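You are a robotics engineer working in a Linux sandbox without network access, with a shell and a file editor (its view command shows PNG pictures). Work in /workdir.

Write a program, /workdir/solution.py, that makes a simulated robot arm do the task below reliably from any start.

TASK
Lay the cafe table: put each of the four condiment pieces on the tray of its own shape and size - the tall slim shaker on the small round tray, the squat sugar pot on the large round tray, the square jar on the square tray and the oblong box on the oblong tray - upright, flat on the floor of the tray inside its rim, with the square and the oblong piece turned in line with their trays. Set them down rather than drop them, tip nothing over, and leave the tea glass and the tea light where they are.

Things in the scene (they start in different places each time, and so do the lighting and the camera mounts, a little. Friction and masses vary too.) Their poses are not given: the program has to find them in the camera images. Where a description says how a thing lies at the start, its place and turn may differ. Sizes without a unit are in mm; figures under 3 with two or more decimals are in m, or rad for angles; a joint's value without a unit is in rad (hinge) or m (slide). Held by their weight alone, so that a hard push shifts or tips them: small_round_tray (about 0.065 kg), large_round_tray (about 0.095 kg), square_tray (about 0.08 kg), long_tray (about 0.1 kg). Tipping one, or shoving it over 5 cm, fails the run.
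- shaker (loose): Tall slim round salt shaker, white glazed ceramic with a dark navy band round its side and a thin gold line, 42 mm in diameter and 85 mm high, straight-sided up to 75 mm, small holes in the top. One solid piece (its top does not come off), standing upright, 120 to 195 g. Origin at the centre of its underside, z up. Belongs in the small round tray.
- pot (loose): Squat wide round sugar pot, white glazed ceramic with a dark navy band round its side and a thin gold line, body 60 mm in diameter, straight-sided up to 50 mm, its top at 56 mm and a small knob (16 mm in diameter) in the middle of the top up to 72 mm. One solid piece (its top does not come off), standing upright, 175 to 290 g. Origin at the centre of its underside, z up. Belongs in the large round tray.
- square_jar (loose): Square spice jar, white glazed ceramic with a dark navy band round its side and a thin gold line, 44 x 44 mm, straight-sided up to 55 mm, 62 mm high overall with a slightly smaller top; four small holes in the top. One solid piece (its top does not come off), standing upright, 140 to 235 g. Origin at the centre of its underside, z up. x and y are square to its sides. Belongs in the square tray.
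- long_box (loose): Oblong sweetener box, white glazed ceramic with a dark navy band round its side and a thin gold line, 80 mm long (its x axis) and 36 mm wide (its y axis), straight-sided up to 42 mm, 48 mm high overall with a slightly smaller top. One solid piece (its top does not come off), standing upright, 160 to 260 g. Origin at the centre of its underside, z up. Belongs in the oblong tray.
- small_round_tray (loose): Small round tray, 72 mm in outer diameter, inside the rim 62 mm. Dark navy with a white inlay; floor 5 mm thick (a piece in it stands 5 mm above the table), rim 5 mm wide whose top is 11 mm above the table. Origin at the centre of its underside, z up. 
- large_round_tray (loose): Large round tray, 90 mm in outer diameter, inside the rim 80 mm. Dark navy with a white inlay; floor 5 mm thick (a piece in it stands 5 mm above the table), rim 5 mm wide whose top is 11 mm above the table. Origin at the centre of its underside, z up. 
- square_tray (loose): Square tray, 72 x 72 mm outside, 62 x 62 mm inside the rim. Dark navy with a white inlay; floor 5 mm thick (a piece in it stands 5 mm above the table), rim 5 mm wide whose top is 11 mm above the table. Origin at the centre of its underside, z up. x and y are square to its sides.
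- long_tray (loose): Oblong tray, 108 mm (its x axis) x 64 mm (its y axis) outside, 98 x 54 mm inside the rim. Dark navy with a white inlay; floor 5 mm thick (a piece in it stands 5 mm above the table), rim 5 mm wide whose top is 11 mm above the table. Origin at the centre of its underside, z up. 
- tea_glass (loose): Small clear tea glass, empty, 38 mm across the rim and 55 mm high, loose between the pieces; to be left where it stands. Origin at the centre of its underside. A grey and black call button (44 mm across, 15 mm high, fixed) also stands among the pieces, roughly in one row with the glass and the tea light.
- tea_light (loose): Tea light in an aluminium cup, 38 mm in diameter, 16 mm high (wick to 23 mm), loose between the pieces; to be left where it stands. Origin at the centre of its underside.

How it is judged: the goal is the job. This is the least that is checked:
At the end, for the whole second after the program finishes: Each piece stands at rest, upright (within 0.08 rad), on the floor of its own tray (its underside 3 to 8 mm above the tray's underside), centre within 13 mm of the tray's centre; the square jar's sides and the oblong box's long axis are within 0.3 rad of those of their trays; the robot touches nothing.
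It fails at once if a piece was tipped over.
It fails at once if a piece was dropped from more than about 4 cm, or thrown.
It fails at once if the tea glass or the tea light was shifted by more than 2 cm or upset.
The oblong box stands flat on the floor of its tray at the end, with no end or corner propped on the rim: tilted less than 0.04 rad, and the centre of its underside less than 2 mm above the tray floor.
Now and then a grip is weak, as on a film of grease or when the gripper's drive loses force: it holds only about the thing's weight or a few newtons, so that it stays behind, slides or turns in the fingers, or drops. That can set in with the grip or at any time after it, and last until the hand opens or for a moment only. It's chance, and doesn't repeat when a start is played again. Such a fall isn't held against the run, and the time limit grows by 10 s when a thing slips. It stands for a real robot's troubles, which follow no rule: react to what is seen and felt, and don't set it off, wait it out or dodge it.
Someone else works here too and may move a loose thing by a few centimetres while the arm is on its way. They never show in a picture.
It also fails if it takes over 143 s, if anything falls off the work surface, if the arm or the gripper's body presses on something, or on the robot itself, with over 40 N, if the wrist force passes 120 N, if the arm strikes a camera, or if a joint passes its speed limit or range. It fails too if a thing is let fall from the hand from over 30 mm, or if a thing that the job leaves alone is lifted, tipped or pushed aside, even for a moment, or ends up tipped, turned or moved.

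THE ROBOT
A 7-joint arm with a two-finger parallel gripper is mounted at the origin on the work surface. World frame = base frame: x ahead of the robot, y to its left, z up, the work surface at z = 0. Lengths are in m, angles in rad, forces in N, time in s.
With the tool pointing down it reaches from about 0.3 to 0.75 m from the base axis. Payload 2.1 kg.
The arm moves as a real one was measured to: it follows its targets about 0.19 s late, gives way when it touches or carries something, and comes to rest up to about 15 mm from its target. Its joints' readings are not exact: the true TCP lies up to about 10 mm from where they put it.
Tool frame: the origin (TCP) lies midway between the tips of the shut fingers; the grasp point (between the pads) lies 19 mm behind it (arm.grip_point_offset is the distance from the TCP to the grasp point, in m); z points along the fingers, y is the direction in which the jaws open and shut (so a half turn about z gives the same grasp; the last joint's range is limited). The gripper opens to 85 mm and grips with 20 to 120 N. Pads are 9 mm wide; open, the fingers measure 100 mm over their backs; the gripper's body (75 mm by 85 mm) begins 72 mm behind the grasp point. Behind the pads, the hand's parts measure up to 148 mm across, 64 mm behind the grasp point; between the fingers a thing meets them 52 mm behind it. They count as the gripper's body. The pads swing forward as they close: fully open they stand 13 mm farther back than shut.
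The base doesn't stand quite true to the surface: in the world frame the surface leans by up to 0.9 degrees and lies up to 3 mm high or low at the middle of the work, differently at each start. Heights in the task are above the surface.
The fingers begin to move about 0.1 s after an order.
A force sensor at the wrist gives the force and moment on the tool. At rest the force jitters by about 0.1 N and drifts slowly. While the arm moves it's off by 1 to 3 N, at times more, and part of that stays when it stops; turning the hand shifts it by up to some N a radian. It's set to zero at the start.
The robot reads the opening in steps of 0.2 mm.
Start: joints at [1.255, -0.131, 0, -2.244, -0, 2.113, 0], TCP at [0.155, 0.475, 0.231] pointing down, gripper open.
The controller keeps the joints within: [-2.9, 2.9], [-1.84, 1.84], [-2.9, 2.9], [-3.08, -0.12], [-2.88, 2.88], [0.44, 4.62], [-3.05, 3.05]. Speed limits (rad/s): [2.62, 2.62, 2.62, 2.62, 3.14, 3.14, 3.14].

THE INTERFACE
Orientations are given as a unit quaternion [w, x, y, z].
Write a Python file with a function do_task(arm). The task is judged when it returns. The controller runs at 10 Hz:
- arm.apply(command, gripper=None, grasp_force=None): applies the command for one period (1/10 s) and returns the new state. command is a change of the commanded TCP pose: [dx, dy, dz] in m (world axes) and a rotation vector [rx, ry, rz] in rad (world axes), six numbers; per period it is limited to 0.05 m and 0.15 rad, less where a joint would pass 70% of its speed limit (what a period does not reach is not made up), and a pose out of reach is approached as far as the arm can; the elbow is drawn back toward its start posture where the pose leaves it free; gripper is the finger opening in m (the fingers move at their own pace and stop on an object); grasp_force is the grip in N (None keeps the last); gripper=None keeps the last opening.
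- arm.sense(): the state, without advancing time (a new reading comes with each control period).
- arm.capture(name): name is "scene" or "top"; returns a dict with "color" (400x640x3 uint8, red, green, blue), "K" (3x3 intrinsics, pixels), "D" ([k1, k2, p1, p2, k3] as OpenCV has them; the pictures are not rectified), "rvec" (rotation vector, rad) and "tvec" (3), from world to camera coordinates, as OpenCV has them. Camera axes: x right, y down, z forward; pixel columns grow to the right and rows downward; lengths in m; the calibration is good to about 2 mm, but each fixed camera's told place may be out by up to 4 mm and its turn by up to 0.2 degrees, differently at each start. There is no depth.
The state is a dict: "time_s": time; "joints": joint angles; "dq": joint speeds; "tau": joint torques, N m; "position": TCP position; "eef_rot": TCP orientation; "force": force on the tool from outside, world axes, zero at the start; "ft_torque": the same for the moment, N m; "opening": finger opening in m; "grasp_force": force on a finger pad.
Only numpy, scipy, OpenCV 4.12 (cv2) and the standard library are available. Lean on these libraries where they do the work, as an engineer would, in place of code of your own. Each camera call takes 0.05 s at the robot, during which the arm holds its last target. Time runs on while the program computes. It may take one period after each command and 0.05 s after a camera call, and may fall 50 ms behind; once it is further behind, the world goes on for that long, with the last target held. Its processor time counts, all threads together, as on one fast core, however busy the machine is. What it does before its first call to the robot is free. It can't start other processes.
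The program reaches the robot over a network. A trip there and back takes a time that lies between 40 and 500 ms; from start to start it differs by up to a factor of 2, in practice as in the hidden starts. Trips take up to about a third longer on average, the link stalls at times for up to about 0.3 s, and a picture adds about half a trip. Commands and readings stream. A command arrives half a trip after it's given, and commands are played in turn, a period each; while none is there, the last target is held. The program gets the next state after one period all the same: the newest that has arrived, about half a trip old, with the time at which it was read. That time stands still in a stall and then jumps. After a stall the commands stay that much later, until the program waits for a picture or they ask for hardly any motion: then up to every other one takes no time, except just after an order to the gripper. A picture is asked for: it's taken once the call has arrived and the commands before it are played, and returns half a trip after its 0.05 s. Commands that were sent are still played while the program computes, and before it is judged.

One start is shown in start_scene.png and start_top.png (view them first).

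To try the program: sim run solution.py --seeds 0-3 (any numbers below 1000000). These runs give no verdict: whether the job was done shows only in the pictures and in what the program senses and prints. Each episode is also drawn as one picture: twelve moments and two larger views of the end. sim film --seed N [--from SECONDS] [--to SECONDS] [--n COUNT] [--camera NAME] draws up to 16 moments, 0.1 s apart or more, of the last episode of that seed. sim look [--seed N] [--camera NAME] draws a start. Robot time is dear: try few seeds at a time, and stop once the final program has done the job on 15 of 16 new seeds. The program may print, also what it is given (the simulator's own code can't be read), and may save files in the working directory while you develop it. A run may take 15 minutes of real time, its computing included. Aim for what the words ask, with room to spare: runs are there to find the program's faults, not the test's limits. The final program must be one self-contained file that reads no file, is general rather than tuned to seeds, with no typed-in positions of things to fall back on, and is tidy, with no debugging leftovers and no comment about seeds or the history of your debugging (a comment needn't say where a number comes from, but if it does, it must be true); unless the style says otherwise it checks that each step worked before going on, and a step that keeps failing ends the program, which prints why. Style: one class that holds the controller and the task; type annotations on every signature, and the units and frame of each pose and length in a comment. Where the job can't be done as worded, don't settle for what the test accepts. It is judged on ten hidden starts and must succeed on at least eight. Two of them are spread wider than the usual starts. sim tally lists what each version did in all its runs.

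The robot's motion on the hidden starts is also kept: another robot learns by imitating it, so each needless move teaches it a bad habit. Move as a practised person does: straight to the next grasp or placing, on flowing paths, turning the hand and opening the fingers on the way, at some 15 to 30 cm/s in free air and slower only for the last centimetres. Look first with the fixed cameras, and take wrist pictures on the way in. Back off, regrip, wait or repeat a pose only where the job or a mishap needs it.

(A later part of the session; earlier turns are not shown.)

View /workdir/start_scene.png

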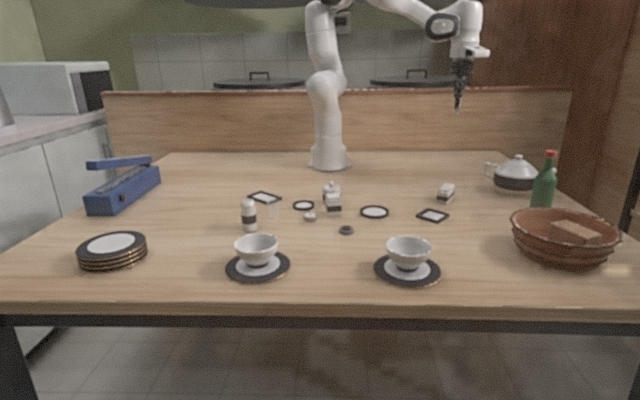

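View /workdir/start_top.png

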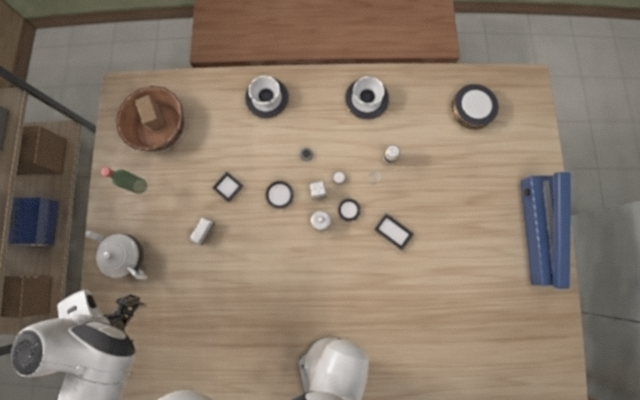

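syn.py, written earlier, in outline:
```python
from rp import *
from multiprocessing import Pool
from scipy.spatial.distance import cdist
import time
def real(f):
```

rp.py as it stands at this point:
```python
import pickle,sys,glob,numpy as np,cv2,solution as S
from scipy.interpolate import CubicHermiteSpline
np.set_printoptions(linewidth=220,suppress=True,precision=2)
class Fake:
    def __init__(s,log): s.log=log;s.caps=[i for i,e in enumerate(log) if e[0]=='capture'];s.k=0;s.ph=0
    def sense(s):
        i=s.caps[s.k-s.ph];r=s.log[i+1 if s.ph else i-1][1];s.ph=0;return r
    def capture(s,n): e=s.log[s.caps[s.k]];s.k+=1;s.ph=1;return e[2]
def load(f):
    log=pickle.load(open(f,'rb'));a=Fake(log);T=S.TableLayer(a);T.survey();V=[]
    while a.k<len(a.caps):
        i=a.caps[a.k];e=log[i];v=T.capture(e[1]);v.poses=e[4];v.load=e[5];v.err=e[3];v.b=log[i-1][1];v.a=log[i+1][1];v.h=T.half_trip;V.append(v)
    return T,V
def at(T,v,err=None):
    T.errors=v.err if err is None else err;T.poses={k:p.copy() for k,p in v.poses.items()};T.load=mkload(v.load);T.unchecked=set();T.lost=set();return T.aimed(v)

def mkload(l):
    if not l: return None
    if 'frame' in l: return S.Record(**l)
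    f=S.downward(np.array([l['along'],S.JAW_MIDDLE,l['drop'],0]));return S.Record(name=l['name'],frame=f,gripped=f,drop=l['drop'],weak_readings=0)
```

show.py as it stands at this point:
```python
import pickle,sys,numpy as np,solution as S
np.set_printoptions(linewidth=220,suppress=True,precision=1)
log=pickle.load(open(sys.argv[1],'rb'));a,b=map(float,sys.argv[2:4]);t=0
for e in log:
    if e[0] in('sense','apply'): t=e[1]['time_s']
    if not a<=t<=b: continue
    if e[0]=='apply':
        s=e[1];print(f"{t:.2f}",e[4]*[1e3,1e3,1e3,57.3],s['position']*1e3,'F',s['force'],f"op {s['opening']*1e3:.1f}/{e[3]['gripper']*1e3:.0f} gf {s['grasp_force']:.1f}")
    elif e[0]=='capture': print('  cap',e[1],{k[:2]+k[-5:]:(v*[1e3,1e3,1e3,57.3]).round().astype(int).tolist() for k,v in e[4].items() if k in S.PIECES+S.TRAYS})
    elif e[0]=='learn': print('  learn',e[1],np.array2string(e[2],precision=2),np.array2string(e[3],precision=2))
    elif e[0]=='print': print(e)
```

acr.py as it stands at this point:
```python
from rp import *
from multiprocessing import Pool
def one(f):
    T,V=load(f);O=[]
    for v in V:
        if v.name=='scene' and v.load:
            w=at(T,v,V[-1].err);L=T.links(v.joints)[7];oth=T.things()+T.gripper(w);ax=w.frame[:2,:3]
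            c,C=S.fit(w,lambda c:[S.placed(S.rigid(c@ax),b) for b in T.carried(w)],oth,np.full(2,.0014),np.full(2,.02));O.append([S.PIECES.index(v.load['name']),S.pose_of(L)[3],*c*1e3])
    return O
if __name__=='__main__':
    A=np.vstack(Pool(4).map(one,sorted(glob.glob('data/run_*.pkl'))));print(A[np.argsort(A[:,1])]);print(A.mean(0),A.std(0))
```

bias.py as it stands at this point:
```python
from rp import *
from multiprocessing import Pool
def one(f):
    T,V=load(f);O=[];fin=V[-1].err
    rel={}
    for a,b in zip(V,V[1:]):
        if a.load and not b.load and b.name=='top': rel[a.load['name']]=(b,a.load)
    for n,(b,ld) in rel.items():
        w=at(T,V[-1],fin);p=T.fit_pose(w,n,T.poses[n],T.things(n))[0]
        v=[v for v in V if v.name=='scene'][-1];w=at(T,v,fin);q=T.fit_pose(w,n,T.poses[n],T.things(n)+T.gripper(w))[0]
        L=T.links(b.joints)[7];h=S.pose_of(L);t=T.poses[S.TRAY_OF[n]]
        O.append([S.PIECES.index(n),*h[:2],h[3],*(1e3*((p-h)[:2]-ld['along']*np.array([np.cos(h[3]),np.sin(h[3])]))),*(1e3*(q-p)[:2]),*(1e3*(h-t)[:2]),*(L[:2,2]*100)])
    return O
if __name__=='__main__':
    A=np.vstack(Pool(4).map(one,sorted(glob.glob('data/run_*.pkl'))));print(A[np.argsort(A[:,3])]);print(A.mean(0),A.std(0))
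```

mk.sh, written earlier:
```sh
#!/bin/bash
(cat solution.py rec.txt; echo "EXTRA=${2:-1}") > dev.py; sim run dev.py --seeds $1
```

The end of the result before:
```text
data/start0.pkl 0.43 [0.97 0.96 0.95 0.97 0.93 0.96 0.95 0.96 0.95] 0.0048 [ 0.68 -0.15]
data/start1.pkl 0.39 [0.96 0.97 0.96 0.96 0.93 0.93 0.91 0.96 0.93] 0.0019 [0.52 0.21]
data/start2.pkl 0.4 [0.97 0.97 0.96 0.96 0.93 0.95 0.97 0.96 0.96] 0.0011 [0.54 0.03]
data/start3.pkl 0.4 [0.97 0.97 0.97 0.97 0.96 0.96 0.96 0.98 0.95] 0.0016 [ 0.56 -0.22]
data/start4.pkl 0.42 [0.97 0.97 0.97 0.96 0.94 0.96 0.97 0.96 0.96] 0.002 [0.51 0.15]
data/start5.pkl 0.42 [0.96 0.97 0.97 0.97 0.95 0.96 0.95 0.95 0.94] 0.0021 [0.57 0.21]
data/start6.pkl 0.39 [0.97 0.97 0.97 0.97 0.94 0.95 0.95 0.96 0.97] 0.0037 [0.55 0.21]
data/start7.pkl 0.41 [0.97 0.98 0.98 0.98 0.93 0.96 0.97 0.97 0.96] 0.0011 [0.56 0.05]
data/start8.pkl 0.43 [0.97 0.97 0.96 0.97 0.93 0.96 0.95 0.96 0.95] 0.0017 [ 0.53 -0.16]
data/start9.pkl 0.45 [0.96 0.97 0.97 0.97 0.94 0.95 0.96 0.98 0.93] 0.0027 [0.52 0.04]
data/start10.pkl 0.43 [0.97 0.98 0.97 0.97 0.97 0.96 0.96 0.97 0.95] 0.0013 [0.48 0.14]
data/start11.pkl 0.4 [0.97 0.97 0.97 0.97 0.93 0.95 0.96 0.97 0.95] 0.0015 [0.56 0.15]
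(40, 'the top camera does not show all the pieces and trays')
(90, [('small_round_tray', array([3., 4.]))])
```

```bash
cd /workdir; cat > s40.py <<'E'
from syn import *
oi=S.identify
def idn(top,sh):
    r=oi(top,sh);print(sh,[(S.back_project(top,b.mean(0),.03)[0,:2],cv2.contourArea(b)) for b in S.white_blobs(top,sh) if S.in_work_area(S.back_project(top,b.mean(0),.03)[0])],len(r));cv2.imwrite('a.png',cv2.resize((top.features[...,1]*500+60).clip(0,255).astype(np.uint8),None,fx=2,fy=2));return r
S.identify=idn;print(one(40))
E
python s40.py; mv data/run_* old/; ./mk.sh 14-21
```

View /workdir/a.png

```text
0 [(array([0.37, 0.21]), 247.0), (array([ 0.43, -0.38]), 274.5), (array([ 0.42, -0.14]), 263.5), (array([0.47, 0.28]), 363.0), (array([ 0.53, -0.03]), 80.5), (array([ 0.55, -0.33]), 331.0), (array([0.6 , 0.03]), 88.5), (array([ 0.64, -0.16]), 165.5), (array([0.62, 0.36]), 126.0)] 9
0 [(array([ 0.39, -0.4 ]), 281.5), (array([ 0.38, -0.26]), 411.0), (array([ 0.48, -0.05]), 259.0), (array([ 0.52, -0.23]), 212.5), (array([ 0.61, -0.38]), 171.5), (array([ 0.58, -0.06]), 374.5), (array([ 0.68, -0.28]), 71.0), (array([ 0.65, -0.2 ]), 251.0)] 0
3 [(array([ 0.4, -0.4]), 131.0), (array([ 0.38, -0.26]), 228.5), (array([ 0.48, -0.05]), 119.0), (array([ 0.53, -0.23]), 88.5), (array([ 0.61, -0.38]), 61.5), (array([ 0.58, -0.04]), 184.0), (array([ 0.68, -0.28]), 9.0), (array([ 0.66, -0.19]), 94.0)] 0
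4 [(array([ 0.4, -0.4]), 97.0), (array([ 0.39, -0.26]), 181.5), (array([ 0.47, -0.05]), 86.0), (array([ 0.53, -0.23]), 59.5), (array([ 0.61, -0.38]), 36.0), (array([ 0.58, -0.05]), 131.5), (array([ 0.66, -0.19]), 62.0)] 0
5 [(array([ 0.4, -0.4]), 49.0), (array([ 0.39, -0.26]), 129.5), (array([ 0.48, -0.05]), 52.0), (array([ 0.52, -0.23]), 31.5), (array([ 0.61, -0.38]), 13.5), (array([ 0.58, -0.05]), 72.0), (array([ 0.66, -0.19]), 12.0), (array([ 0.75, -0.13]), 3.5)] 0
6 [(array([ 0.4, -0.4]), 30.0), (array([ 0.39, -0.26]), 93.5), (array([ 0.48, -0.05]), 30.5), (array([ 0.53, -0.23]), 14.5), (array([ 0.61, -0.38]), 2.0), (array([ 0.58, -0.05]), 31.5)] 0
(40, 'the top camera does not show all the pieces and trays')
seed 14: ran (39.48 s, 1.23 s of it while the program computed)
  peaks (forces smoothed over 0.04 s; joint_speed as a share of its limit): {'wrist_N': 8.38, 'joint_speed': 0.35}
  printed:
    8.6 touch square_jar True [0.1 1.5 0.9 0.7] along -1.9 drop 0.9
    15.8 touch shaker True [-0.9 -0.2 -0.5  0.8] along -0.5 drop 2.0
    19.8 the grip on the long_box is weak
    20.7 touch long_box True [ 1.7  0.8 16.7  0.1] along 0.4 drop -0.8
    27.2 touch long_box True [-0.4  0.8 -2.  -0.9] along 0.2 drop -0.3
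    34.4 touch pot True [ 2.6 -1.   0.   0.5] along -0.0 drop -2.1
    35.7 all four pieces stand on their trays
    final shaker [-1.3  0.5] 0.00; pot [ 5.4 -2.2] 0.00; square_jar [5.  7.1] -0.03; long_box [2.7 1.8] -0.01;
    data/run_21570_2747.pkl
seed 15: ran (36.95 s, 1.09 s of it while the program computed)
  peaks (forces smoothed over 0.04 s; joint_speed as a share of its limit): {'wrist_N': 8.52, 'joint_speed': 0.33}
  printed:
    10.2 touch pot True [ 1.1  0.5 -1.4  0.3] along -1.8 drop 0.4
    17.0 touch square_jar True [ 0.5 -1.2 -0.  -2.7] along 0.0 drop 1.9
    23.6 touch shaker True [-1.2 -1.3 -0.8 -0.9] along 1.6 drop -0.3
    30.9 touch long_box True [2.1 1.1 0.6 0. ] along -0.6 drop 2.3
    32.3 all four pieces stand on their trays
    final shaker [ 0.7 -0.2] -0.00; pot [5.4 5.1] -0.00; square_jar [4.1 0.1] 0.02; long_box [0.9 3. ] 0.00;
    data/run_21558_2545.pkl
seed 16: ran (40.0 s, 1.02 s of it while the program computed)
  peaks (forces smoothed over 0.04 s; joint_speed as a share of its limit): {'wrist_N': 14.41, 'joint_speed': 0.69}; upsets: ['shaker was moved 20 mm at 7.6 s']
  printed:
    10.0 touch long_box True [ 0.7  5.1 -0.6 -8.8] along -2.7 drop 4.9
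    16.9 touch pot True [ 1.3  7.1 -1.1 -6.1] along -2.0 drop -4.7
    20.6 the fingers did not shut squarely on the shaker
    28.1 touch shaker True [ -0.3   9.5   0.2 -10.6] along -4.1 drop -7.1
    33.8 the square_jar has shifted in the fingers
    35.0 touch square_jar True [ -1.8  -0.5  -3.7 -11.9] along -13.3 drop 1.2
    36.5 all four pieces stand on their trays
    final shaker [0.7 9. ] 0.00; pot [2.6 3.2] -0.00; square_jar [5.  6.2] 0.01; long_box [0.7 3.2] -0.01;
    data/run_21555_2664.pkl
seed 17: ran (33.85 s, 0.84 s of it while the program computed)
  peaks (forces smoothed over 0.04 s; joint_speed as a share of its limit): {'wrist_N': 8.44, 'joint_speed': 0.41}
  printed:
    7.4 touch shaker True [-2.1 -0.7 -0.7  0.5] along 1.7 drop -0.2
    13.9 touch square_jar True [-1.3 -0.1  0.6  5.2] along 3.0 drop -2.4
    21.4 touch long_box True [ 0.8 -0.9 -0.4 -6.4] along -0.6 drop -0.1
    28.2 touch pot True [-1.2 -0.6 -1.2 -0.1] along 1.1 drop -1.2
    29.6 all four pieces stand on their trays
    final shaker [-3.6  3.1] -0.00; pot [ 2.5 -0.5] -0.00; square_jar [-3.4  5.7] -0.02; long_box [ 1.5 -0.8] 0.01;
    data/run_21547_2867.pkl
seed 18: ran (38.01 s, 1.32 s of it while the program computed)
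  peaks (forces smoothed over 0.04 s; joint_speed as a share of its limit): {'wrist_N': 9.26, 'joint_speed': 0.33}; upsets: ['shaker was moved 35 mm at 6.4 s']
  printed:
    8.3 touch pot True [-0.1  1.4  2.2 -0.8] along 0.3 drop 0.9
    15.9 touch shaker True [-2.3  1.9 -1.   0.4] along 0.3 drop -1.1
    23.8 touch square_jar True [-0.5 -0.4 -1.9  0. ] along 0.1 drop -0.7
    32.1 touch long_box True [-0.6 -0.3 -2.6 -1.2] along 0.3 drop -0.2
    33.5 all four pieces stand on their trays
    final shaker [0.7 1.9] -0.00; pot [2.  6.4] 0.00; square_jar [-0.3  1.1] 0.01; long_box [ 5.3 -4.2] -0.02;
    data/run_21611_2568.pkl
seed 19: ran (38.4 s, 1.01 s of it while the program computed)
  peaks (forces smoothed over 0.04 s; joint_speed as a share of its limit): {'wrist_N': 7.48, 'joint_speed': 0.42}
  printed:
    9.2 touch long_box True [-0.7  0.1 -0.6 -2.8] along 0.9 drop 0.2
    16.4 touch square_jar True [ 0.3 -1.   2.4  2.5] along 1.3 drop -0.9
    24.7 touch shaker True [-1.4  1.2 -1.5 -0.7] along 1.3 drop -1.2
    32.1 touch pot True [-0.1 -0.2 -2.7  2.1] along 1.2 drop 0.5
    33.7 all four pieces stand on their trays
    final shaker [1.8 7. ] -0.00; pot [ 1.2 -1.8] -0.00; square_jar [3.3 1.4] 0.05; long_box [-4.2  1. ] 0.00;
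    data/run_21617_2740.pkl
seed 20: ran (35.39 s, 1.03 s of it while the program computed)
  peaks (forces smoothed over 0.04 s; joint_speed as a share of its limit): {'wrist_N': 11.57, 'joint_speed': 0.33}; upsets: ['shaker was moved 26 mm at 9.3 s']
  printed:
    7.6 touch pot True [ 1.8  2.1  1.4 -0.7] along -1.3 drop 1.5
    14.8 touch long_box True [ 1.1 -1.3  0.1 -1.3] along -0.5 drop 2.1
    21.4 touch shaker True [ 0.   2.   0.4 -1.2] along -1.8 drop -1.3
    29.4 touch square_jar True [2.2 0.5 0.7 0.2] along -0.5 drop -0.9
    30.7 all four pieces stand on their trays
    final shaker [2.8 1.9] -0.00; pot [0.1 7.3] 0.00; square_jar [-1.9 -0.3] 0.02; long_box [1.9 3.6] 0.01;
    data/run_21610_2732.pkl
seed 21: ran (33.93 s, 1.07 s of it while the program computed)
  peaks (forces smoothed over 0.04 s; joint_speed as a share of its limit): {'wrist_N': 8.48, 'joint_speed': 0.38}
  printed:
    7.8 touch shaker True [-0.4 -0.1 -0.3  2.8] along 1.2 drop -0.7
    12.8 the square_jar has shifted in the fingers
    14.1 touch square_jar True [ 0.1 -2.  -5.1 -3.6] along -6.1 drop 2.2
    21.7 touch pot True [-2.2  0.9 -1.6 -3.6] along -1.4 drop -0.3
    28.9 touch long_box True [-1.4 -1.6 -0.4  2.3] along 0.7 drop -1.6
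    30.2 all four pieces stand on their trays
    final shaker [-1.7  3.6] -0.00; pot [-1.8  3.3] -0.00; square_jar [6.8 4.9] -0.05; long_box [-0.2  0.8] -0.02;
    data/run_21619_2988.pkl
seed 14 drawn, picture: /workdir/pics/film_36_14.png
seed 15 drawn, picture: /workdir/pics/film_36_15.png
seed 16 drawn, picture: /workdir/pics/film_36_16.png
seed 17 drawn, picture: /workdir/pics/film_36_17.png
seed 18 drawn, picture: /workdir/pics/film_36_18.png
seed 19 drawn, picture: /workdir/pics/film_36_19.png
seed 20 drawn, picture: /workdir/pics/film_36_20.png
seed 21 drawn, picture: /workdir/pics/film_36_21.png
8 run
```

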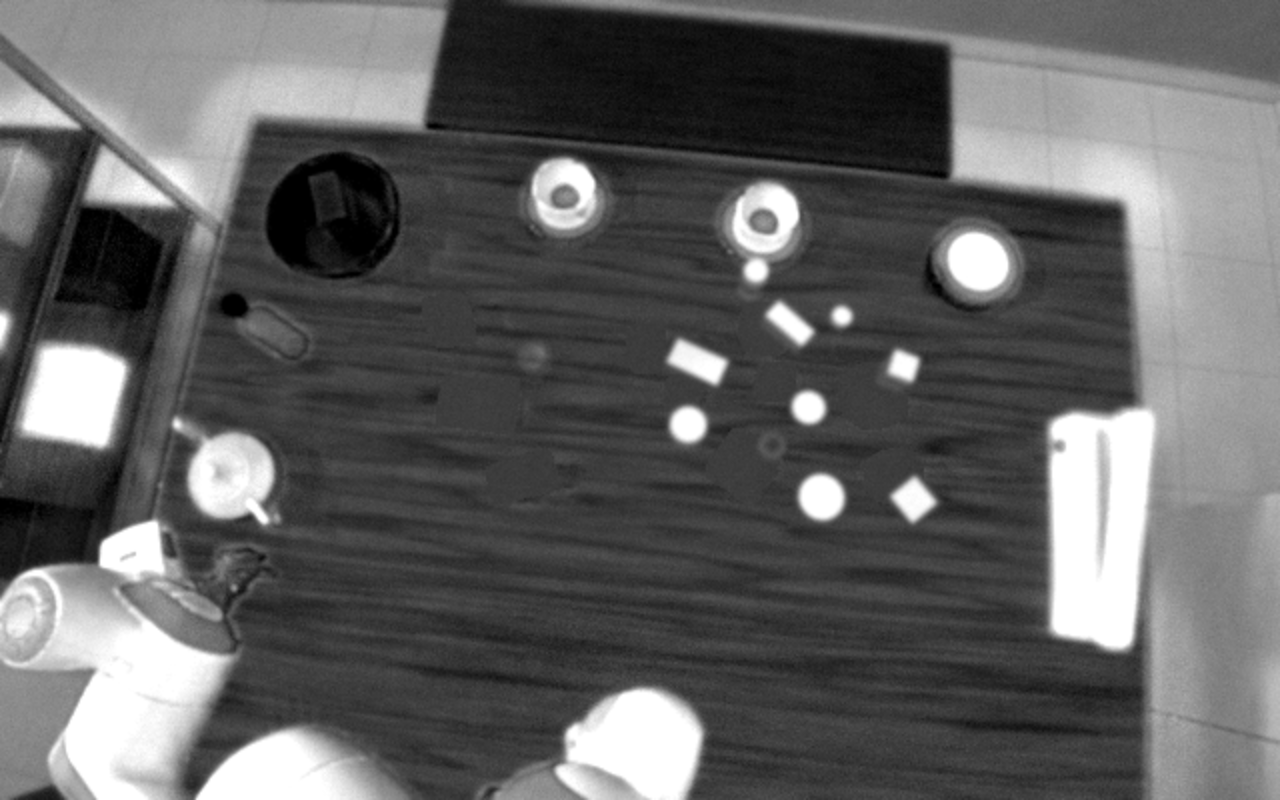

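```bash
cd /workdir; cat > q.py <<'E'
from rp import *
log=pickle.load(open(sys.argv[1],'rb'))
for e in log:
    if e[0]=='apply' and float(sys.argv[2])<e[1]['time_s']<float(sys.argv[3]): print(f"{e[1]['time_s']:.1f}",e[4],e[1]['joints'],e[1]['dq'],e[2]*10)
E
python q.py data/run_21555_2664.pkl 0 10.3 | cut -c1-220;  python show.py data/run_21570_2747.pkl 18.9 23 | cut -c1-130; OPENBLAS_NUM_THREADS=1 python acr.py | tail -34
```

```text
0.9 [0.16 0.48 0.23 1.26] [ 1.26 -0.13  0.   -2.24 -0.    2.11 -0.  ] [ 0.  0.  0.  0. -0.  0. -0.] [0.03 0.01 0.01 0.12 0.07 0.13]
1.0 [0.16 0.47 0.23 1.26] [ 1.25 -0.13  0.   -2.24 -0.    2.11  0.  ] [ 0. -0.  0. -0. -0. -0. -0.] [ 0.02 -0.16  0.    0.14 -0.05 -0.  ]
1.1 [0.16 0.47 0.23 1.26] [ 1.25 -0.13 -0.   -2.24  0.    2.11  0.  ] [-0.  0.  0. -0.  0.  0. -0.] [ 0.06 -0.18 -0.   -0.02 -0.11  0.04]
1.2 [0.16 0.45 0.23 1.26] [ 1.25 -0.13 -0.   -2.24 -0.    2.11 -0.  ] [-0.01 -0.02 -0.03 -0.04 -0.    0.   -0.05] [ 0.06 -0.23 -0.   -0.   -0.05  0.02]
1.3 [0.17 0.43 0.23 1.26] [ 1.25 -0.14 -0.01 -2.26  0.    2.11 -0.01] [-0.06 -0.17 -0.07 -0.24 -0.    0.03 -0.13] [ 0.06 -0.26 -0.    0.02 -0.    0.01]
1.4 [0.17 0.41 0.23 1.26] [ 1.24 -0.16 -0.01 -2.29 -0.    2.12 -0.03] [-0.11 -0.35 -0.11 -0.4  -0.01  0.02 -0.2 ] [ 0.04 -0.33  0.01 -0.25  0.1   0.01]
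1.5 [0.18 0.38 0.23 1.26] [ 1.23 -0.21 -0.03 -2.34 -0.01  2.12 -0.05] [-0.15 -0.52 -0.16 -0.53 -0.07 -0.   -0.25] [ 0.06 -0.26  0.    0.    0.01  0.01]
1.6 [0.18 0.36 0.23 1.26] [ 1.21 -0.27 -0.04 -2.39 -0.01  2.12 -0.08] [-0.19 -0.65 -0.2  -0.62 -0.1   0.   -0.3 ] [ 0.06 -0.26 -0.    0.02  0.01  0.01]
1.7 [0.19 0.33 0.23 1.26] [ 1.19 -0.33 -0.06 -2.46 -0.03  2.11 -0.11] [-0.21 -0.72 -0.21 -0.62 -0.13 -0.12 -0.32] [ 0.06 -0.26 -0.    0.02  0.    0.01]
1.8 [0.2  0.3  0.23 1.26] [ 1.17 -0.41 -0.09 -2.52 -0.04  2.1  -0.14] [-0.24 -0.73 -0.21 -0.59 -0.16 -0.14 -0.34] [ 0.06 -0.26 -0.    0.02  0.    0.01]
1.9 [0.2  0.28 0.23 1.26] [ 1.15 -0.48 -0.11 -2.58 -0.06  2.08 -0.18] [-0.27 -0.72 -0.21 -0.55 -0.18 -0.16 -0.35] [ 0.06 -0.26 -0.    0.02 -0.    0.01]
2.0 [0.21 0.25 0.23 1.26] [ 1.12 -0.55 -0.13 -2.63 -0.08  2.07 -0.21] [-0.3  -0.71 -0.22 -0.5  -0.2  -0.19 -0.37] [ 0.06 -0.26 -0.    0.02 -0.    0.01]
2.1 [0.22 0.22 0.23 1.26] [ 1.08 -0.62 -0.15 -2.68 -0.1   2.04 -0.25] [-0.35 -0.69 -0.23 -0.45 -0.22 -0.22 -0.4 ] [ 0.06 -0.26 -0.    0.02 -0.    0.01]
2.2 [0.22 0.2  0.23 1.26] [ 1.05 -0.69 -0.18 -2.72 -0.12  2.02 -0.29] [-0.4  -0.66 -0.24 -0.4  -0.25 -0.25 -0.45] [ 0.06 -0.26 -0.    0.01 -0.01  0.01]
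2.3 [0.23 0.17 0.23 1.26] [ 1.   -0.75 -0.2  -2.76 -0.15  1.99 -0.34] [-0.45 -0.63 -0.26 -0.34 -0.27 -0.28 -0.48] [ 0.06 -0.25 -0.    0.01 -0.01  0.01]
2.4 [0.24 0.15 0.23 1.26] [ 0.96 -0.82 -0.23 -2.79 -0.17  1.97 -0.39] [-0.48 -0.61 -0.28 -0.29 -0.3  -0.29 -0.52] [ 0.06 -0.26 -0.    0.   -0.    0.01]
2.5 [0.24 0.12 0.23 1.26] [ 0.91 -0.87 -0.26 -2.81 -0.21  1.94 -0.44] [-0.51 -0.55 -0.32 -0.24 -0.33 -0.29 -0.55] [ 0.06 -0.26 -0.   -0.   -0.    0.01]
2.6 [0.25 0.09 0.23 1.27] [ 0.86 -0.93 -0.29 -2.83 -0.24  1.91 -0.5 ] [-0.52 -0.5  -0.35 -0.18 -0.36 -0.27 -0.57] [ 0.06 -0.26 -0.   -0.01 -0.    0.01]
2.7 [0.25 0.07 0.23 1.27] [ 0.8  -0.97 -0.33 -2.85 -0.28  1.88 -0.56] [-0.52 -0.42 -0.38 -0.12 -0.38 -0.25 -0.6 ] [ 0.09 -0.26  0.01 -0.03  0.02 -0.01]
2.8 [0.26 0.04 0.23 1.27] [ 0.75 -1.01 -0.37 -2.86 -0.31  1.86 -0.62] [-0.52 -0.33 -0.4  -0.06 -0.39 -0.21 -0.62] [ 0.06 -0.26  0.   -0.01  0.01  0.01]
2.9 [0.27 0.01 0.23 1.27] [ 0.7  -1.04 -0.41 -2.86 -0.35  1.84 -0.68] [-0.52 -0.23 -0.42  0.   -0.4  -0.13 -0.63] [ 0.09 -0.28 -0.01 -0.16  0.18 -0.02]
3.0 [ 0.27 -0.01  0.23  1.27] [ 0.65 -1.06 -0.45 -2.86 -0.39  1.83 -0.75] [-0.5  -0.12 -0.44  0.03 -0.39 -0.06 -0.65] [ 0.11 -0.24 -0.    0.07 -0.16  0.  ]
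3.1 [ 0.28 -0.04  0.23  1.27] [ 0.6  -1.06 -0.49 -2.85 -0.43  1.83 -0.81] [-0.48  0.01 -0.42  0.11 -0.36 -0.04 -0.66] [ 0.09 -0.26 -0.    0.02 -0.07  0.  ]
3.2 [ 0.29 -0.07  0.23  1.27] [ 0.55 -1.06 -0.53 -2.84 -0.47  1.83 -0.88] [-0.43  0.12 -0.4   0.2  -0.3   0.   -0.66] [ 0.06 -0.27  0.   -0.02  0.01  0.01]
3.3 [ 0.29 -0.09  0.23  1.27] [ 0.51 -1.04 -0.57 -2.81 -0.49  1.83 -0.94] [-0.42  0.21 -0.37  0.26 -0.23  0.03 -0.7 ] [ 0.06 -0.27  0.   -0.02  0.01  0.01]
3.4 [ 0.3  -0.12  0.23  1.27] [ 0.47 -1.01 -0.61 -2.79 -0.51  1.84 -1.02] [-0.43  0.31 -0.34  0.29 -0.15  0.16 -0.73] [ 0.06 -0.27  0.   -0.02  0.01  0.01]
3.5 [ 0.31 -0.14  0.23  1.27] [ 0.42 -0.98 -0.64 -2.76 -0.52  1.86 -1.09] [-0.43  0.41 -0.31  0.32 -0.09  0.21 -0.75] [ 0.06 -0.27 -0.01 -0.02  0.01  0.01]
3.6 [ 0.31 -0.17  0.23  1.27] [ 0.38 -0.93 -0.67 -2.72 -0.53  1.88 -1.17] [-0.39  0.49 -0.31  0.36 -0.03  0.24 -0.75] [ 0.06 -0.27 -0.04 -0.03  0.01  0.01]
3.7 [ 0.32 -0.2   0.23  1.27] [ 0.35 -0.88 -0.7  -2.68 -0.53  1.9  -1.24] [-0.31  0.55 -0.32  0.4  -0.    0.26 -0.73] [ 0.06 -0.25 -0.11  0.04  0.02 -0.01]
3.8 [ 0.32 -0.22  0.22  1.27] [ 0.32 -0.82 -0.74 -2.64 -0.53  1.93 -1.31] [-0.24  0.61 -0.35  0.42  0.    0.31 -0.7 ] [ 0.09 -0.2  -0.17  0.2   0.02 -0.  ]
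3.9 [ 0.33 -0.25  0.21  1.27] [ 0.3  -0.76 -0.77 -2.6  -0.53  1.97 -1.38] [-0.14  0.68 -0.43  0.4   0.    0.41 -0.69] [ 0.06 -0.28 -0.21 -0.05  0.02 -0.  ]
4.0 [ 0.34 -0.28  0.19  1.28] [ 0.29 -0.69 -0.82 -2.56 -0.52  2.01 -1.45] [-0.01  0.77 -0.56  0.36  0.28  0.54 -0.75] [ 0.06 -0.28 -0.22 -0.07  0.02  0.  ]
4.1 [ 0.34 -0.3   0.17  1.28] [ 0.29 -0.6  -0.88 -2.53 -0.48  2.08 -1.53] [ 0.05  0.95 -0.66  0.3   0.5   0.72 -0.88] [ 0.04 -0.25 -0.21 -0.09  0.02  0.  ]
4.2 [ 0.35 -0.33  0.14  1.28] [ 0.31 -0.5  -0.96 -2.5  -0.42  2.16 -1.63] [ 0.25  1.13 -0.84  0.28  0.78  0.84 -1.05] [ 0.02 -0.18 -0.21 -0.1   0.03  0.01]
4.3 [ 0.35 -0.35  0.12  1.28] [ 0.35 -0.37 -1.05 -2.47 -0.32  2.24 -1.75] [ 0.58  1.34 -1.07  0.29  1.38  0.8  -1.4 ] [ 0.11  0.01 -0.2   0.49 -0.53  0.06]
4.4 [ 0.36 -0.36  0.1   1.28] [ 0.41 -0.23 -1.16 -2.44 -0.15  2.32 -1.9 ] [ 0.52  1.48 -0.85  0.28  1.93  0.61 -1.68] [ 0.02 -0.09 -0.21 -0.16  0.14 -0.18]
4.5 [ 0.36 -0.37  0.08  1.28] [ 0.43 -0.08 -1.2  -2.42  0.06  2.36 -2.08] [-0.16  1.48  0.04  0.32  2.14  0.28 -1.74] [-0.02 -0.02 -0.09 -0.18  0.1   0.  ]
4.6 [ 0.36 -0.37  0.07  1.28] [ 0.39  0.06 -1.17 -2.38  0.26  2.38 -2.24] [-0.63  1.34  0.64  0.36  1.65  0.21 -1.23] [-0.03 -0.01 -0.03 -0.11  0.04 -0.  ]
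4.7 [ 0.36 -0.37  0.06  1.28] [ 0.32  0.18 -1.09 -2.35  0.38  2.4  -2.32] [-0.63  1.04  0.71  0.24  0.7   0.26 -0.45] [-0.07  0.02  0.02  0.02  0.36  0.02]
5.5 [ 0.36 -0.37  0.06  1.28] [ 0.21  0.32 -0.97 -2.33  0.38  2.45 -2.32] [-0.  0. -0. -0.  0. -0. -0.] [ 0.01 -0.02 -0.03  0.01 -0.04 -0.02]
5.6 [ 0.36 -0.37  0.06  1.28] [ 0.21  0.32 -0.97 -2.33  0.38  2.45 -2.32] [ 0. -0. -0. -0. -0. -0. -0.] [ 0.01 -0.01 -0.07  0.01 -0.04 -0.01]
5.7 [ 0.36 -0.37  0.05  1.28] [ 0.21  0.32 -0.97 -2.33  0.38  2.45 -2.32] [-0.1  -0.    0.1   0.01 -0.   -0.    0.  ] [ 0.07 -0.04 -0.11 -0.13 -0.28 -0.01]
5.8 [ 0.36 -0.37  0.04  1.28] [ 0.19  0.32 -0.95 -2.33  0.38  2.46 -2.32] [-0.32 -0.    0.32  0.03  0.    0.04 -0.  ] [ 0.   -0.01 -0.11 -0.01 -0.02 -0.01]
5.9 [ 0.36 -0.37  0.03  1.28] [ 0.15  0.32 -0.91 -2.33  0.38  2.47 -2.32] [-0.5  -0.    0.51  0.    0.    0.26  0.  ] [-0.   -0.01 -0.08 -0.02 -0.02 -0.  ]
6.0 [ 0.36 -0.37  0.02  1.28] [ 0.09  0.33 -0.85 -2.33  0.39  2.5  -2.32] [-0.56  0.04  0.59 -0.    0.11  0.3  -0.01] [-0.   -0.01 -0.05 -0.02 -0.02 -0.  ]
6.1 [ 0.36 -0.37  0.02  1.28] [ 0.04  0.33 -0.79 -2.33  0.4   2.53 -2.33] [-0.5   0.11  0.52 -0.    0.12  0.25 -0.07] [-0.07  0.02  0.    0.09  0.24 -0.  ]
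6.2 [ 0.36 -0.37  0.01  1.28] [-0.01  0.35 -0.75 -2.33  0.41  2.55 -2.34] [-0.42  0.14  0.44 -0.    0.06  0.22 -0.04] [-0.01 -0.   -0.   -0.   -0.    0.  ]
6.6 [ 0.36 -0.37  0.01  1.28] [-0.09  0.36 -0.67 -2.33  0.4   2.57 -2.34] [-0.04 -0.07  0.02  0.   -0.05 -0.    0.  ] [-0. -0. -0.  0. -0. -0.]
6.7 [ 0.36 -0.37  0.01  1.28] [-0.09  0.36 -0.67 -2.33  0.4   2.57 -2.34] [-0.04  0.01  0.04 -0.01 -0.01 -0.01  0.  ] [ 0.01 -0.02  0.09 -0.09 -0.02  0.01]
6.8 [ 0.36 -0.37  0.02  1.28] [-0.1   0.36 -0.66 -2.33  0.4   2.57 -2.34] [-0.06 -0.01  0.06  0.01 -0.07  0.01  0.01] [-0.08  0.03  0.15 -0.03  0.13  0.16]
6.9 [ 0.36 -0.37  0.03  1.28] [-0.11  0.36 -0.65 -2.33  0.39  2.57 -2.33] [-0.1  -0.03  0.1  -0.   -0.21  0.02  0.13] [-0.01  0.05  0.19 -0.02  0.01  0.03]
7.0 [ 0.36 -0.37  0.04  1.28] [-0.11  0.35 -0.65 -2.33  0.35  2.57 -2.31] [-0.04 -0.09 -0.01 -0.   -0.54  0.    0.31] [0.03 0.11 0.19 0.06 0.01 0.04]
7.1 [ 0.36 -0.36  0.06  1.28] [-0.12  0.34 -0.65 -2.33  0.28  2.57 -2.27] [-0.02 -0.29 -0.   -0.06 -0.75 -0.02  0.5 ] [0.06 0.18 0.13 0.06 0.01 0.08]
7.2 [ 0.37 -0.35  0.08  1.29] [-0.12  0.3  -0.65 -2.34  0.21  2.56 -2.21] [ 0.   -0.52 -0.   -0.07 -0.77 -0.3   0.57] [ 0.09  0.24  0.06  0.02  0.01 -0.14]
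7.3 [ 0.37 -0.33  0.09  1.3 ] [-0.12  0.24 -0.65 -2.34  0.13  2.52 -2.16] [ 0.03 -0.66  0.03 -0.08 -0.67 -0.42  0.56] [ 0.15  0.26 -0.   -0.02 -0.3   0.13]
7.4 [ 0.38 -0.3   0.09  1.31] [-0.11  0.17 -0.64 -2.36  0.07  2.48 -2.1 ] [ 0.03 -0.69  0.2  -0.17 -0.52 -0.34  0.66] [ 0.12  0.29 -0.01  0.04  0.02  0.16]
7.5 [ 0.39 -0.28  0.09  1.33] [-0.11  0.1  -0.61 -2.38  0.03  2.46 -2.03] [ 0.06 -0.57  0.37 -0.32 -0.28 -0.    0.62] [ 0.09  0.27 -0.    0.04 -0.    0.13]
7.6 [ 0.4  -0.25  0.09  1.34] [-0.1   0.06 -0.56 -2.41  0.01  2.46 -1.97] [ 0.1  -0.39  0.47 -0.33 -0.11 -0.    0.54] [ 0.09  0.27 -0.    0.03 -0.    0.13]
7.7 [ 0.41 -0.22  0.09  1.35] [-0.09  0.03 -0.51 -2.44  0.01  2.46 -1.92] [ 0.14 -0.21  0.51 -0.27 -0.07 -0.    0.56] [ 0.09  0.27 -0.    0.02 -0.    0.13]
7.8 [ 0.41 -0.2   0.09  1.37] [-0.07  0.01 -0.46 -2.47 -0.    2.46 -1.86] [ 0.15 -0.12  0.49 -0.19 -0.04  0.    0.52] [ 0.09  0.27 -0.    0.02 -0.    0.13]
7.9 [ 0.42 -0.17  0.09  1.38] [-0.06 -0.   -0.42 -2.48 -0.    2.46 -1.81] [ 0.14 -0.08  0.47 -0.13 -0.01  0.02  0.47] [ 0.09  0.27 -0.    0.01 -0.    0.14]
8.0 [ 0.43 -0.15  0.09  1.39] [-0.05 -0.01 -0.37 -2.49 -0.    2.46 -1.77] [ 0.14 -0.06  0.45 -0.09  0.    0.02  0.45] [ 0.09  0.26 -0.    0.01 -0.    0.13]
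8.1 [ 0.44 -0.12  0.09  1.41] [-0.03 -0.01 -0.32 -2.5  -0.    2.46 -1.72] [ 0.15 -0.04  0.44 -0.04  0.    0.01  0.44] [ 0.11  0.19  0.   -0.01 -0.01  0.09]
8.2 [ 0.45 -0.1   0.09  1.42] [-0.02 -0.02 -0.28 -2.5  -0.    2.46 -1.68] [ 0.17 -0.01  0.42  0.   -0.   -0.    0.44] [ 0.06  0.17 -0.03 -0.01 -0.    0.08]
8.3 [ 0.45 -0.08  0.09  1.43] [ 0.   -0.02 -0.24 -2.5  -0.    2.46 -1.64] [ 0.18 -0.    0.38 -0.   -0.    0.03  0.43] [ 0.03  0.1  -0.08  0.02 -0.    0.12]
8.4 [ 0.46 -0.06  0.08  1.44] [ 0.02 -0.02 -0.21 -2.5  -0.    2.47 -1.6 ] [ 0.15 -0.    0.32  0.01 -0.    0.03  0.36] [ 0.03  0.1  -0.11  0.31 -0.09  0.08]
8.5 [ 0.46 -0.06  0.07  1.44] [ 0.03 -0.01 -0.18 -2.5  -0.    2.47 -1.57] [ 0.11  0.04  0.25  0.01 -0.    0.08  0.23] [ 0.01  0.01 -0.1   0.03  0.    0.  ]
8.6 [ 0.46 -0.05  0.06  1.44] [ 0.04 -0.01 -0.16 -2.5   0.    2.49 -1.55] [0.05 0.14 0.17 0.   0.21 0.19 0.  ] [ 0.   -0.02 -0.05 -0.06 -0.    0.  ]
8.7 [ 0.46 -0.05  0.06  1.44] [ 0.04  0.01 -0.14 -2.5   0.03  2.51 -1.56] [-0.    0.24  0.11 -0.    0.28  0.27 -0.09] [-0.02 -0.02 -0.01 -0.08  0.12  0.  ]
9.1 [ 0.46 -0.05  0.06  1.44] [ 0.04  0.09 -0.14 -2.5   0.06  2.56 -1.57] [-0.    0.    0.    0.02  0.    0.    0.  ] [ 0.01 -0.   -0.05  0.01 -0.02  0.  ]
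9.2 [ 0.46 -0.05  0.06  1.44] [ 0.04  0.09 -0.14 -2.49  0.06  2.56 -1.57] [-0.    0.    0.    0.02 -0.    0.   -0.  ] [ 0.02  0.   -0.09  0.03 -0.12  0.  ]
9.3 [ 0.46 -0.05  0.05  1.44] [ 0.04  0.09 -0.14 -2.49  0.06  2.56 -1.57] [-0.  0.  0. -0.  0.  0. -0.] [ 0.   -0.01 -0.1  -0.03 -0.01  0.01]
9.4 [ 0.46 -0.05  0.04  1.44] [ 0.04  0.09 -0.13 -2.49  0.06  2.57 -1.57] [-0.04  0.06  0.03 -0.    0.    0.13 -0.02] [-0.   -0.01 -0.07 -0.05 -0.01  0.01]
9.5 [ 0.46 -0.05  0.03  1.44] [ 0.03  0.1  -0.13 -2.49  0.06  2.59 -1.57] [-0.05  0.16  0.05 -0.    0.05  0.24 -0.05] [-0.   -0.01 -0.04 -0.04 -0.01  0.01]
9.6 [ 0.46 -0.05  0.03  1.44] [ 0.03  0.12 -0.12 -2.49  0.06  2.61 -1.58] [-0.05  0.23  0.05 -0.01  0.01  0.26 -0.03] [-0.03 -0.02 -0.02 -0.09  0.13  0.01]
9.7 [ 0.46 -0.05  0.02  1.44] [ 0.02  0.14 -0.12 -2.5   0.06  2.64 -1.58] [-0.04  0.23  0.04 -0.01 -0.    0.22 -0.01] [-0.03 -0.02 -0.03 -0.09  0.14  0.01]
9.8 [ 0.46 -0.05  0.02  1.44] [ 0.02  0.16 -0.12 -2.5   0.06  2.65 -1.58] [-0.02  0.16  0.01 -0.    0.    0.1   0.  ] [-0.02 -0.02  0.    0.01 -0.01 -0.01]
9.9 [ 0.46 -0.05  0.02  1.44] [ 0.02  0.18 -0.12 -2.5   0.06  2.66 -1.58] [-0.01  0.09 -0.    0.   -0.    0.   -0.  ] [-0.03  0.01 -0.04  0.04  0.05 -0.  ]
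10.0 [ 0.46 -0.05  0.02  1.44] [ 0.02  0.18 -0.12 -2.5   0.06  2.66 -1.58] [-0.01  0.01 -0.    0.   -0.04  0.01 -0.  ] [ 0.    0.   -0.01 -0.   -0.    0.  ]
10.1 [ 0.46 -0.05  0.02  1.44] [ 0.02  0.18 -0.12 -2.5   0.06  2.66 -1.58] [-0.05  0.    0.02  0.    0.    0.    0.  ] [-0.05 -0.02  0.06 -0.09  0.08  0.13]
18.93 [678.4 224.6  23.2  99.5] [686.6 217.   42.6] F [ 1.1 -0.7 -1.1] op 64.0/64 gf 0.0
19.02 [678.4 224.6  16.3  99.5] [686.1 217.1  31.2] F [ 0.  -0.6 -0.3] op 64.0/64 gf 0.0
19.12 [678.4 224.6  13.2  99.5] [685.7 217.   20.9] F [-0.  -0.4 -0.2] op 64.0/0 gf 0.0
  cap top {'lo_tray': [457, -114, 0, 91], 'la_tray': [577, 390, 0, 91], 'sq_tray': [602, -252, 0, 44], 'sm_tray': [609, 89, 0, 2],
  learn top [0.38 0.25] [0.44 0.44]
19.42 [678.4 224.6  13.2  99.5] [685.9 216.7  12.6] F [1.4 0.3 0.7] op 36.9/0 gf 0.0
19.52 [678.4 224.6  13.2  99.5] [687.3 217.3  14.1] F [ 0.4  0.1 -1.3] op 34.4/0 gf 52.9
19.62 [678.4 224.6  13.2  99.5] [687.1 217.1  13.6] F [-0.2 -0.  -1.7] op 34.4/0 gf 51.7
19.72 [678.4 224.6  16.3  99.5] [687.  217.   13.4] F [-0.2 -0.  -1.2] op 35.4/0 gf 21.8
19.82 [678.4 224.6  27.1  99.5] [687.  216.9  13.9] F [ 0.2  0.3 -2.7] op 35.4/0 gf 18.6
('print', 19.8167, ('the grip on the long_box is weak',))
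19.92 [677.5 223.   45.4  99.5] [686.4 216.5  18.5] F [ 0.8  0.6 -2.5] op 35.4/0 gf 18.0
20.02 [677.7 223.3  44.6  99.5] [686.3 215.9  31.1] F [-0.4 -0.  -1.7] op 35.4/0 gf 13.4
20.12 [678.3 223.9  42.9  99.5] [687.9 216.   45.4] F [-0.   0.1  0.5] op 33.4/0 gf 57.4
20.22 [678.5 224.1  39.4  99.5] [689.9 217.1  50.5] F [ 1.2 -0.  -0.4] op 33.4/0 gf 57.4
20.32 [678.5 224.1  35.2  99.5] [689.1 217.4  48.4] F [ 0.5  0.  -1.5] op 33.4/0 gf 57.4
20.42 [678.5 224.1  31.8  99.5] [688.2 217.6  43.9] F [ 0.1  0.2 -1.5] op 33.4/0 gf 57.4
20.52 [678.5 224.1  28.3  99.5] [687.7 217.8  38.5] F [ 0.3 -0.  -1.6] op 33.4/0 gf 57.4
20.62 [678.5 224.1  24.9  99.5] [687.4 217.7  33.6] F [ 0.7 -0.5 -1.2] op 33.4/0 gf 57.4
20.72 [678.5 224.1  21.5  99.5] [687.5 218.1  30.9] F [-1.  -0.3  3.8] op 33.4/0 gf 58.1
('print', 20.7167, ('touch', 'long_box', True, array([ 1.7,  0.8, 16.7,  0.1]), 'along', np.float64(0.4), 'drop', np.float64(-0.8)
20.82 [678.5 224.1  29.1  99.5] [687.9 217.9  31.1] F [-1.1  0.4  3.1] op 33.4/54 gf 57.9
  cap top {'lo_tray': [457, -114, 0, 91], 'la_tray': [577, 390, 0, 91], 'sq_tray': [602, -252, 0, 44], 'sm_tray': [609, 89, 0, 2],
  learn top [0.12 0.12] [0.44 0.44]
21.18 [678.5 224.1  29.1  99.5] [686.6 216.9  30.1] F [0.1 0.1 0. ] op 54.0/54 gf 0.0
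21.27 [678.6 224.2  31.6  99.5] [686.5 216.9  30.1] F [0.2 0.  0. ] op 54.0/54 gf 0.0
21.38 [678.9 224.4  40.   99.5] [686.4 216.9  30.2] F [ 0.2  0.  -0.3] op 54.0/54 gf 0.0
21.48 [679.3 224.8  51.9  99.5] [686.1 216.9  32.7] F [-0.3 -0.1 -0.8] op 54.0/54 gf 0.0
21.57 [679.7 225.1  59.9  99.5] [686.2 217.   40.2] F [ 0.5  0.  -1.9] op 54.0/64 gf 0.0
21.68 [680.  225.3  61.5  99.5] [686.8 217.5  51. ] F [ 0.5 -0.1  0.5] op 54.0/64 gf 0.0
21.77 [680.1 225.4  60.4  99.5] [687.3 218.1  59.6] F [0.4 0.7 1.1] op 63.7/64 gf 0.0
21.88 [680.1 225.4  59.6  99.5] [688.1 218.9  62.8] F [ 0.3 -0.1  0.5] op 64.0/64 gf 0.0
  cap scene {'lo_tray': [457, -114, 0, 91], 'la_tray': [577, 390, 0, 91], 'sq_tray': [602, -252, 0, 44], 'sm_tray': [609, 89, 0, 2
  learn scene [-0.07 -0.15] [0.48 0.51]
22.23 [680.1 225.4  59.2  99.5] [687.9 219.   62.5] F [ 0.2 -0.  -0.1] op 64.0/64 gf 0.0
22.33 [680.1 225.4  57.7  99.5] [688.  219.   62.4] F [ 0.3 -0.1  0. ] op 64.0/64 gf 0.0
22.43 [680.1 225.4  52.3  99.5] [687.8 218.9  61.9] F [-0.1  0.2  0.2] op 64.0/64 gf 0.0
22.53 [680.1 225.4  43.1  99.5] [687.9 219.   59.1] F [1.  0.2 0.7] op 64.0/64 gf 0.0
22.63 [680.1 225.4  32.3  99.5] [687.5 219.   52.5] F [ 0.8 -0.1  0. ] op 64.0/64 gf 0.0
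22.73 [680.1 225.4  23.2  99.5] [686.5 218.8  42.2] F [ 0.9 -0.3 -0.3] op 64.0/64 gf 0.0
22.83 [680.1 225.4  16.3  99.5] [685.9 218.5  30.8] F [ 0.4 -0.7 -0. ] op 64.0/64 gf 0.0
22.93 [680.1 225.4  13.2  99.5] [685.5 218.2  20.8] F [ 0.6  0.1 -1. ] op 64.0/0 gf 0.0
  cap top {'lo_tray': [457, -114, 0, 91], 'la_tray': [577, 390, 0, 91], 'sq_tray': [602, -252, 0, 44], 'sm_tray': [609, 89, 0, 2],
[[ 3.   -0.75 -2.09 -4.19]
 [ 3.   -0.06 -1.27 -1.36]
 [ 1.    0.02 -1.77 -1.62]
 [ 2.    0.3  -1.02 -0.33]
 [ 2.    0.31  2.37 -3.75]
 [ 2.    0.54  0.3  -0.72]
 [ 0.    0.56  1.56 -1.91]
 [ 1.    0.62 -0.51 -2.1 ]
 [ 2.    0.66  1.35 -0.73]
 [ 3.    0.72 -2.95 -5.06]
 [ 2.    0.76  4.39  1.84]
 [ 0.    0.82 -0.04 -0.1 ]
 [ 2.    1.02  0.01 -2.79]
 [ 1.    1.06  1.12 -3.49]
 [ 0.    1.06  0.4  -2.64]
 [ 3.    1.08 -1.3  -1.63]
 [ 0.    1.14 -0.79 -1.91]
 [ 3.    1.18  0.74 -1.48]
 [ 2.    1.27  2.39 -3.16]
 [ 1.    1.28 -3.28 -4.93]
 [ 0.    1.28  1.67 -2.48]
 [ 2.    1.29  2.33 -1.14]
 [ 0.    1.33 -1.96 -3.95]
 [ 1.    1.34  2.83 -0.36]
 [ 1.    1.35  2.14 -0.78]
 [ 0.    1.39 -4.62 -0.54]
 [ 1.    1.4  -1.82 -2.31]
 [ 3.    1.43 -3.43 -3.33]
 [ 3.    1.59  1.14 -2.3 ]
 [ 1.    1.59 -3.88 -2.55]
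 [ 0.    1.78 -1.66  0.06]
 [ 3.    2.38  1.8  -1.04]]
[ 1.5   0.99 -0.18 -1.96] [1.12 0.6  2.18 1.52]
```

```bash
cd /workdir; cat > bias.py <<'E'
from rp import *
from multiprocessing import Pool
def one(f):
    T,V=load(f);O=[];rel={};gr={}
    for v in V[:-1]:
        e=T.errors;w=at(T,v,e);(T.learn_from_cap if v.name=='top' else T.learn_from_gripper)(w)
    fin=T.errors
    for z,a,b in zip(V,V[1:],V[2:]):
        if a.load and not b.load and b.name=='top': rel[a.load['name']]=(b,a.load)
        if a.name=='top' and b.load and not a.load: n=b.load['name'];gr[n]=(a,z.poses[n])
    for n,(b,ld) in rel.items():
        w=at(T,V[-1],fin);t=S.TRAY_OF[n];tp=T.fit_pose(w,t,T.poses[t],T.things(t))[0];p=T.fit_pose(w,n,T.poses[n],T.things(n))[0]
        v=[v for v in V if v.name=='scene'][-1];w=at(T,v,fin);q=T.fit_pose(w,n,T.poses[n],T.things(n)+T.gripper(w))[0]
        h=S.pose_of(T.links(b.b['joints'])[7]);h2=S.pose_of(T.links(b.a['joints'])[7]);g=S.pose_of(T.links(gr[n][0].a['joints'])[7]);al=(gr[n][1]-g)[:2]@[np.cos(g[3]),np.sin(g[3])];ld=mkload(ld)
        O.append([S.PIECES.index(n),*h[:2],g[3],h[3],*(1e3*((p-h)[:2]-al*np.array([np.cos(h[3]),np.sin(h[3])]))),*(1e3*(q-p)[:2]),*(1e3*(h-T.poses[t])[:2]),*(1e3*(h2-h)[:2]),*(1e3*(tp-T.poses[t])[:2]),1e3*(al-ld.frame[0,3])])
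    return O
if __name__=='__main__':
    FS=sorted(glob.glob('data/run_*.pkl')+glob.glob('old/run_21*'));R=Pool(4).map(one,FS);A=np.vstack(R);np.save('b.npy',A)
    print('n x y yawg yawp | piece-hand | scene-top | hand-tray | release move | tray refit | along diff');print(A.mean(0));print(A.std(0))
    for f,r in zip(FS,R): print(f,np.mean(r,0)[3:7],np.std(r,0)[5:7])
    g,h=A[:,3],A[:,4];ea=np.c_[np.cos(h),np.sin(h)];el=np.c_[-np.sin(h),np.cos(h)];eg=np.c_[np.cos(g),np.sin(g)];Y=A[:,5:7]
    # residual = b - (b.eg) ea + k el + c
    M=np.stack([np.array([1,0])-eg[:,:1]*ea,np.array([0,1])-eg[:,1:]*ea,el,0*ea+[1,0],0*ea+[0,1]],-1).reshape(-1,5)
    for cols in ([0,1],[2],[3,4],[0,1,2],[0,1,3,4],[2,3,4],[0,1,2,3,4]):
        x=np.linalg.lstsq(M[:,cols],Y.ravel(),rcond=None)[0];print(cols,x,(M[:,cols]@x-Y.ravel()).std().round(2))
    for k in range(4): print(S.PIECES[k],Y[A[:,0]==k].mean(0),Y[A[:,0]==k].std(0))
E
OPENBLAS_NUM_THREADS=1 python bias.py
```

```text
n x y yawg yawp | piece-hand | scene-top | hand-tray | release move | tray refit | along diff
[ 1.5   0.54  0.03  0.88  0.95 -0.55  1.39 -1.78 -0.33  0.79  0.35 -0.31 -0.21  0.49 -0.25  0.89]
[1.12 0.1  0.2  0.64 0.54 1.6  1.45 1.8  1.03 2.14 3.1  0.53 0.84 0.79 0.73 1.23]
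data/run_21547_2867.pkl [ 0.51  0.57 -1.05  2.63] [1.05 0.88]
data/run_21555_2664.pkl [ 1.33  1.31  0.28 -0.9 ] [0.87 0.63]
data/run_21558_2545.pkl [ 0.88  0.81 -0.14  2.21] [1.01 0.46]
data/run_21570_2747.pkl [ 1.07  1.19 -0.5   1.43] [1.4  2.02]
data/run_21610_2732.pkl [ 1.24  1.45 -1.56  1.16] [1.59 1.29]
data/run_21611_2568.pkl [0.35 0.56 1.54 1.03] [2.98 1.47]
data/run_21617_2740.pkl [ 1.43  1.14 -0.79  1.43] [0.84 1.67]
data/run_21619_2988.pkl [ 0.61  0.9  -0.49  2.52] [0.26 0.56]
old/run_21054_2723.pkl [ 0.91  1.02 -2.72  0.8 ] [1.18 0.92]
old/run_21058_2894.pkl [ 1.3   1.13 -1.08  1.08] [0.73 0.92]
old/run_21078_3001.pkl [0.5  0.83 0.   1.75] [1.12 0.66]
old/run_21086_2525.pkl [ 0.93  0.94 -0.67  1.4 ] [1.15 1.41]
old/run_21101_2605.pkl [ 0.91  0.93 -0.36  0.8 ] [1.29 1.53]
old/run_21108_2959.pkl [ 0.32  0.49 -0.21  2.14] [0.87 0.42]
[0, 1] [-0.14  2.51] 1.37
[2] [1.41] 1.46
[3, 4] [-0.55  1.39] 1.53
[0, 1, 2] [0.05 2.33 0.28] 1.37
[0, 1, 3, 4] [-0.28  2.15  0.15  0.36] 1.36
[2, 3, 4] [1.29 0.36 0.74] 1.46
[0, 1, 2, 3, 4] [-0.1   1.94  0.41  0.28  0.3 ] 1.36
shaker [-0.98  1.35] [1.19 1.5 ]
pot [-0.17  1.22] [1.01 1.5 ]
square_jar [-0.63  2.16] [1.49 1.13]
long_box [-0.44  0.83] [2.3  1.29]
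```

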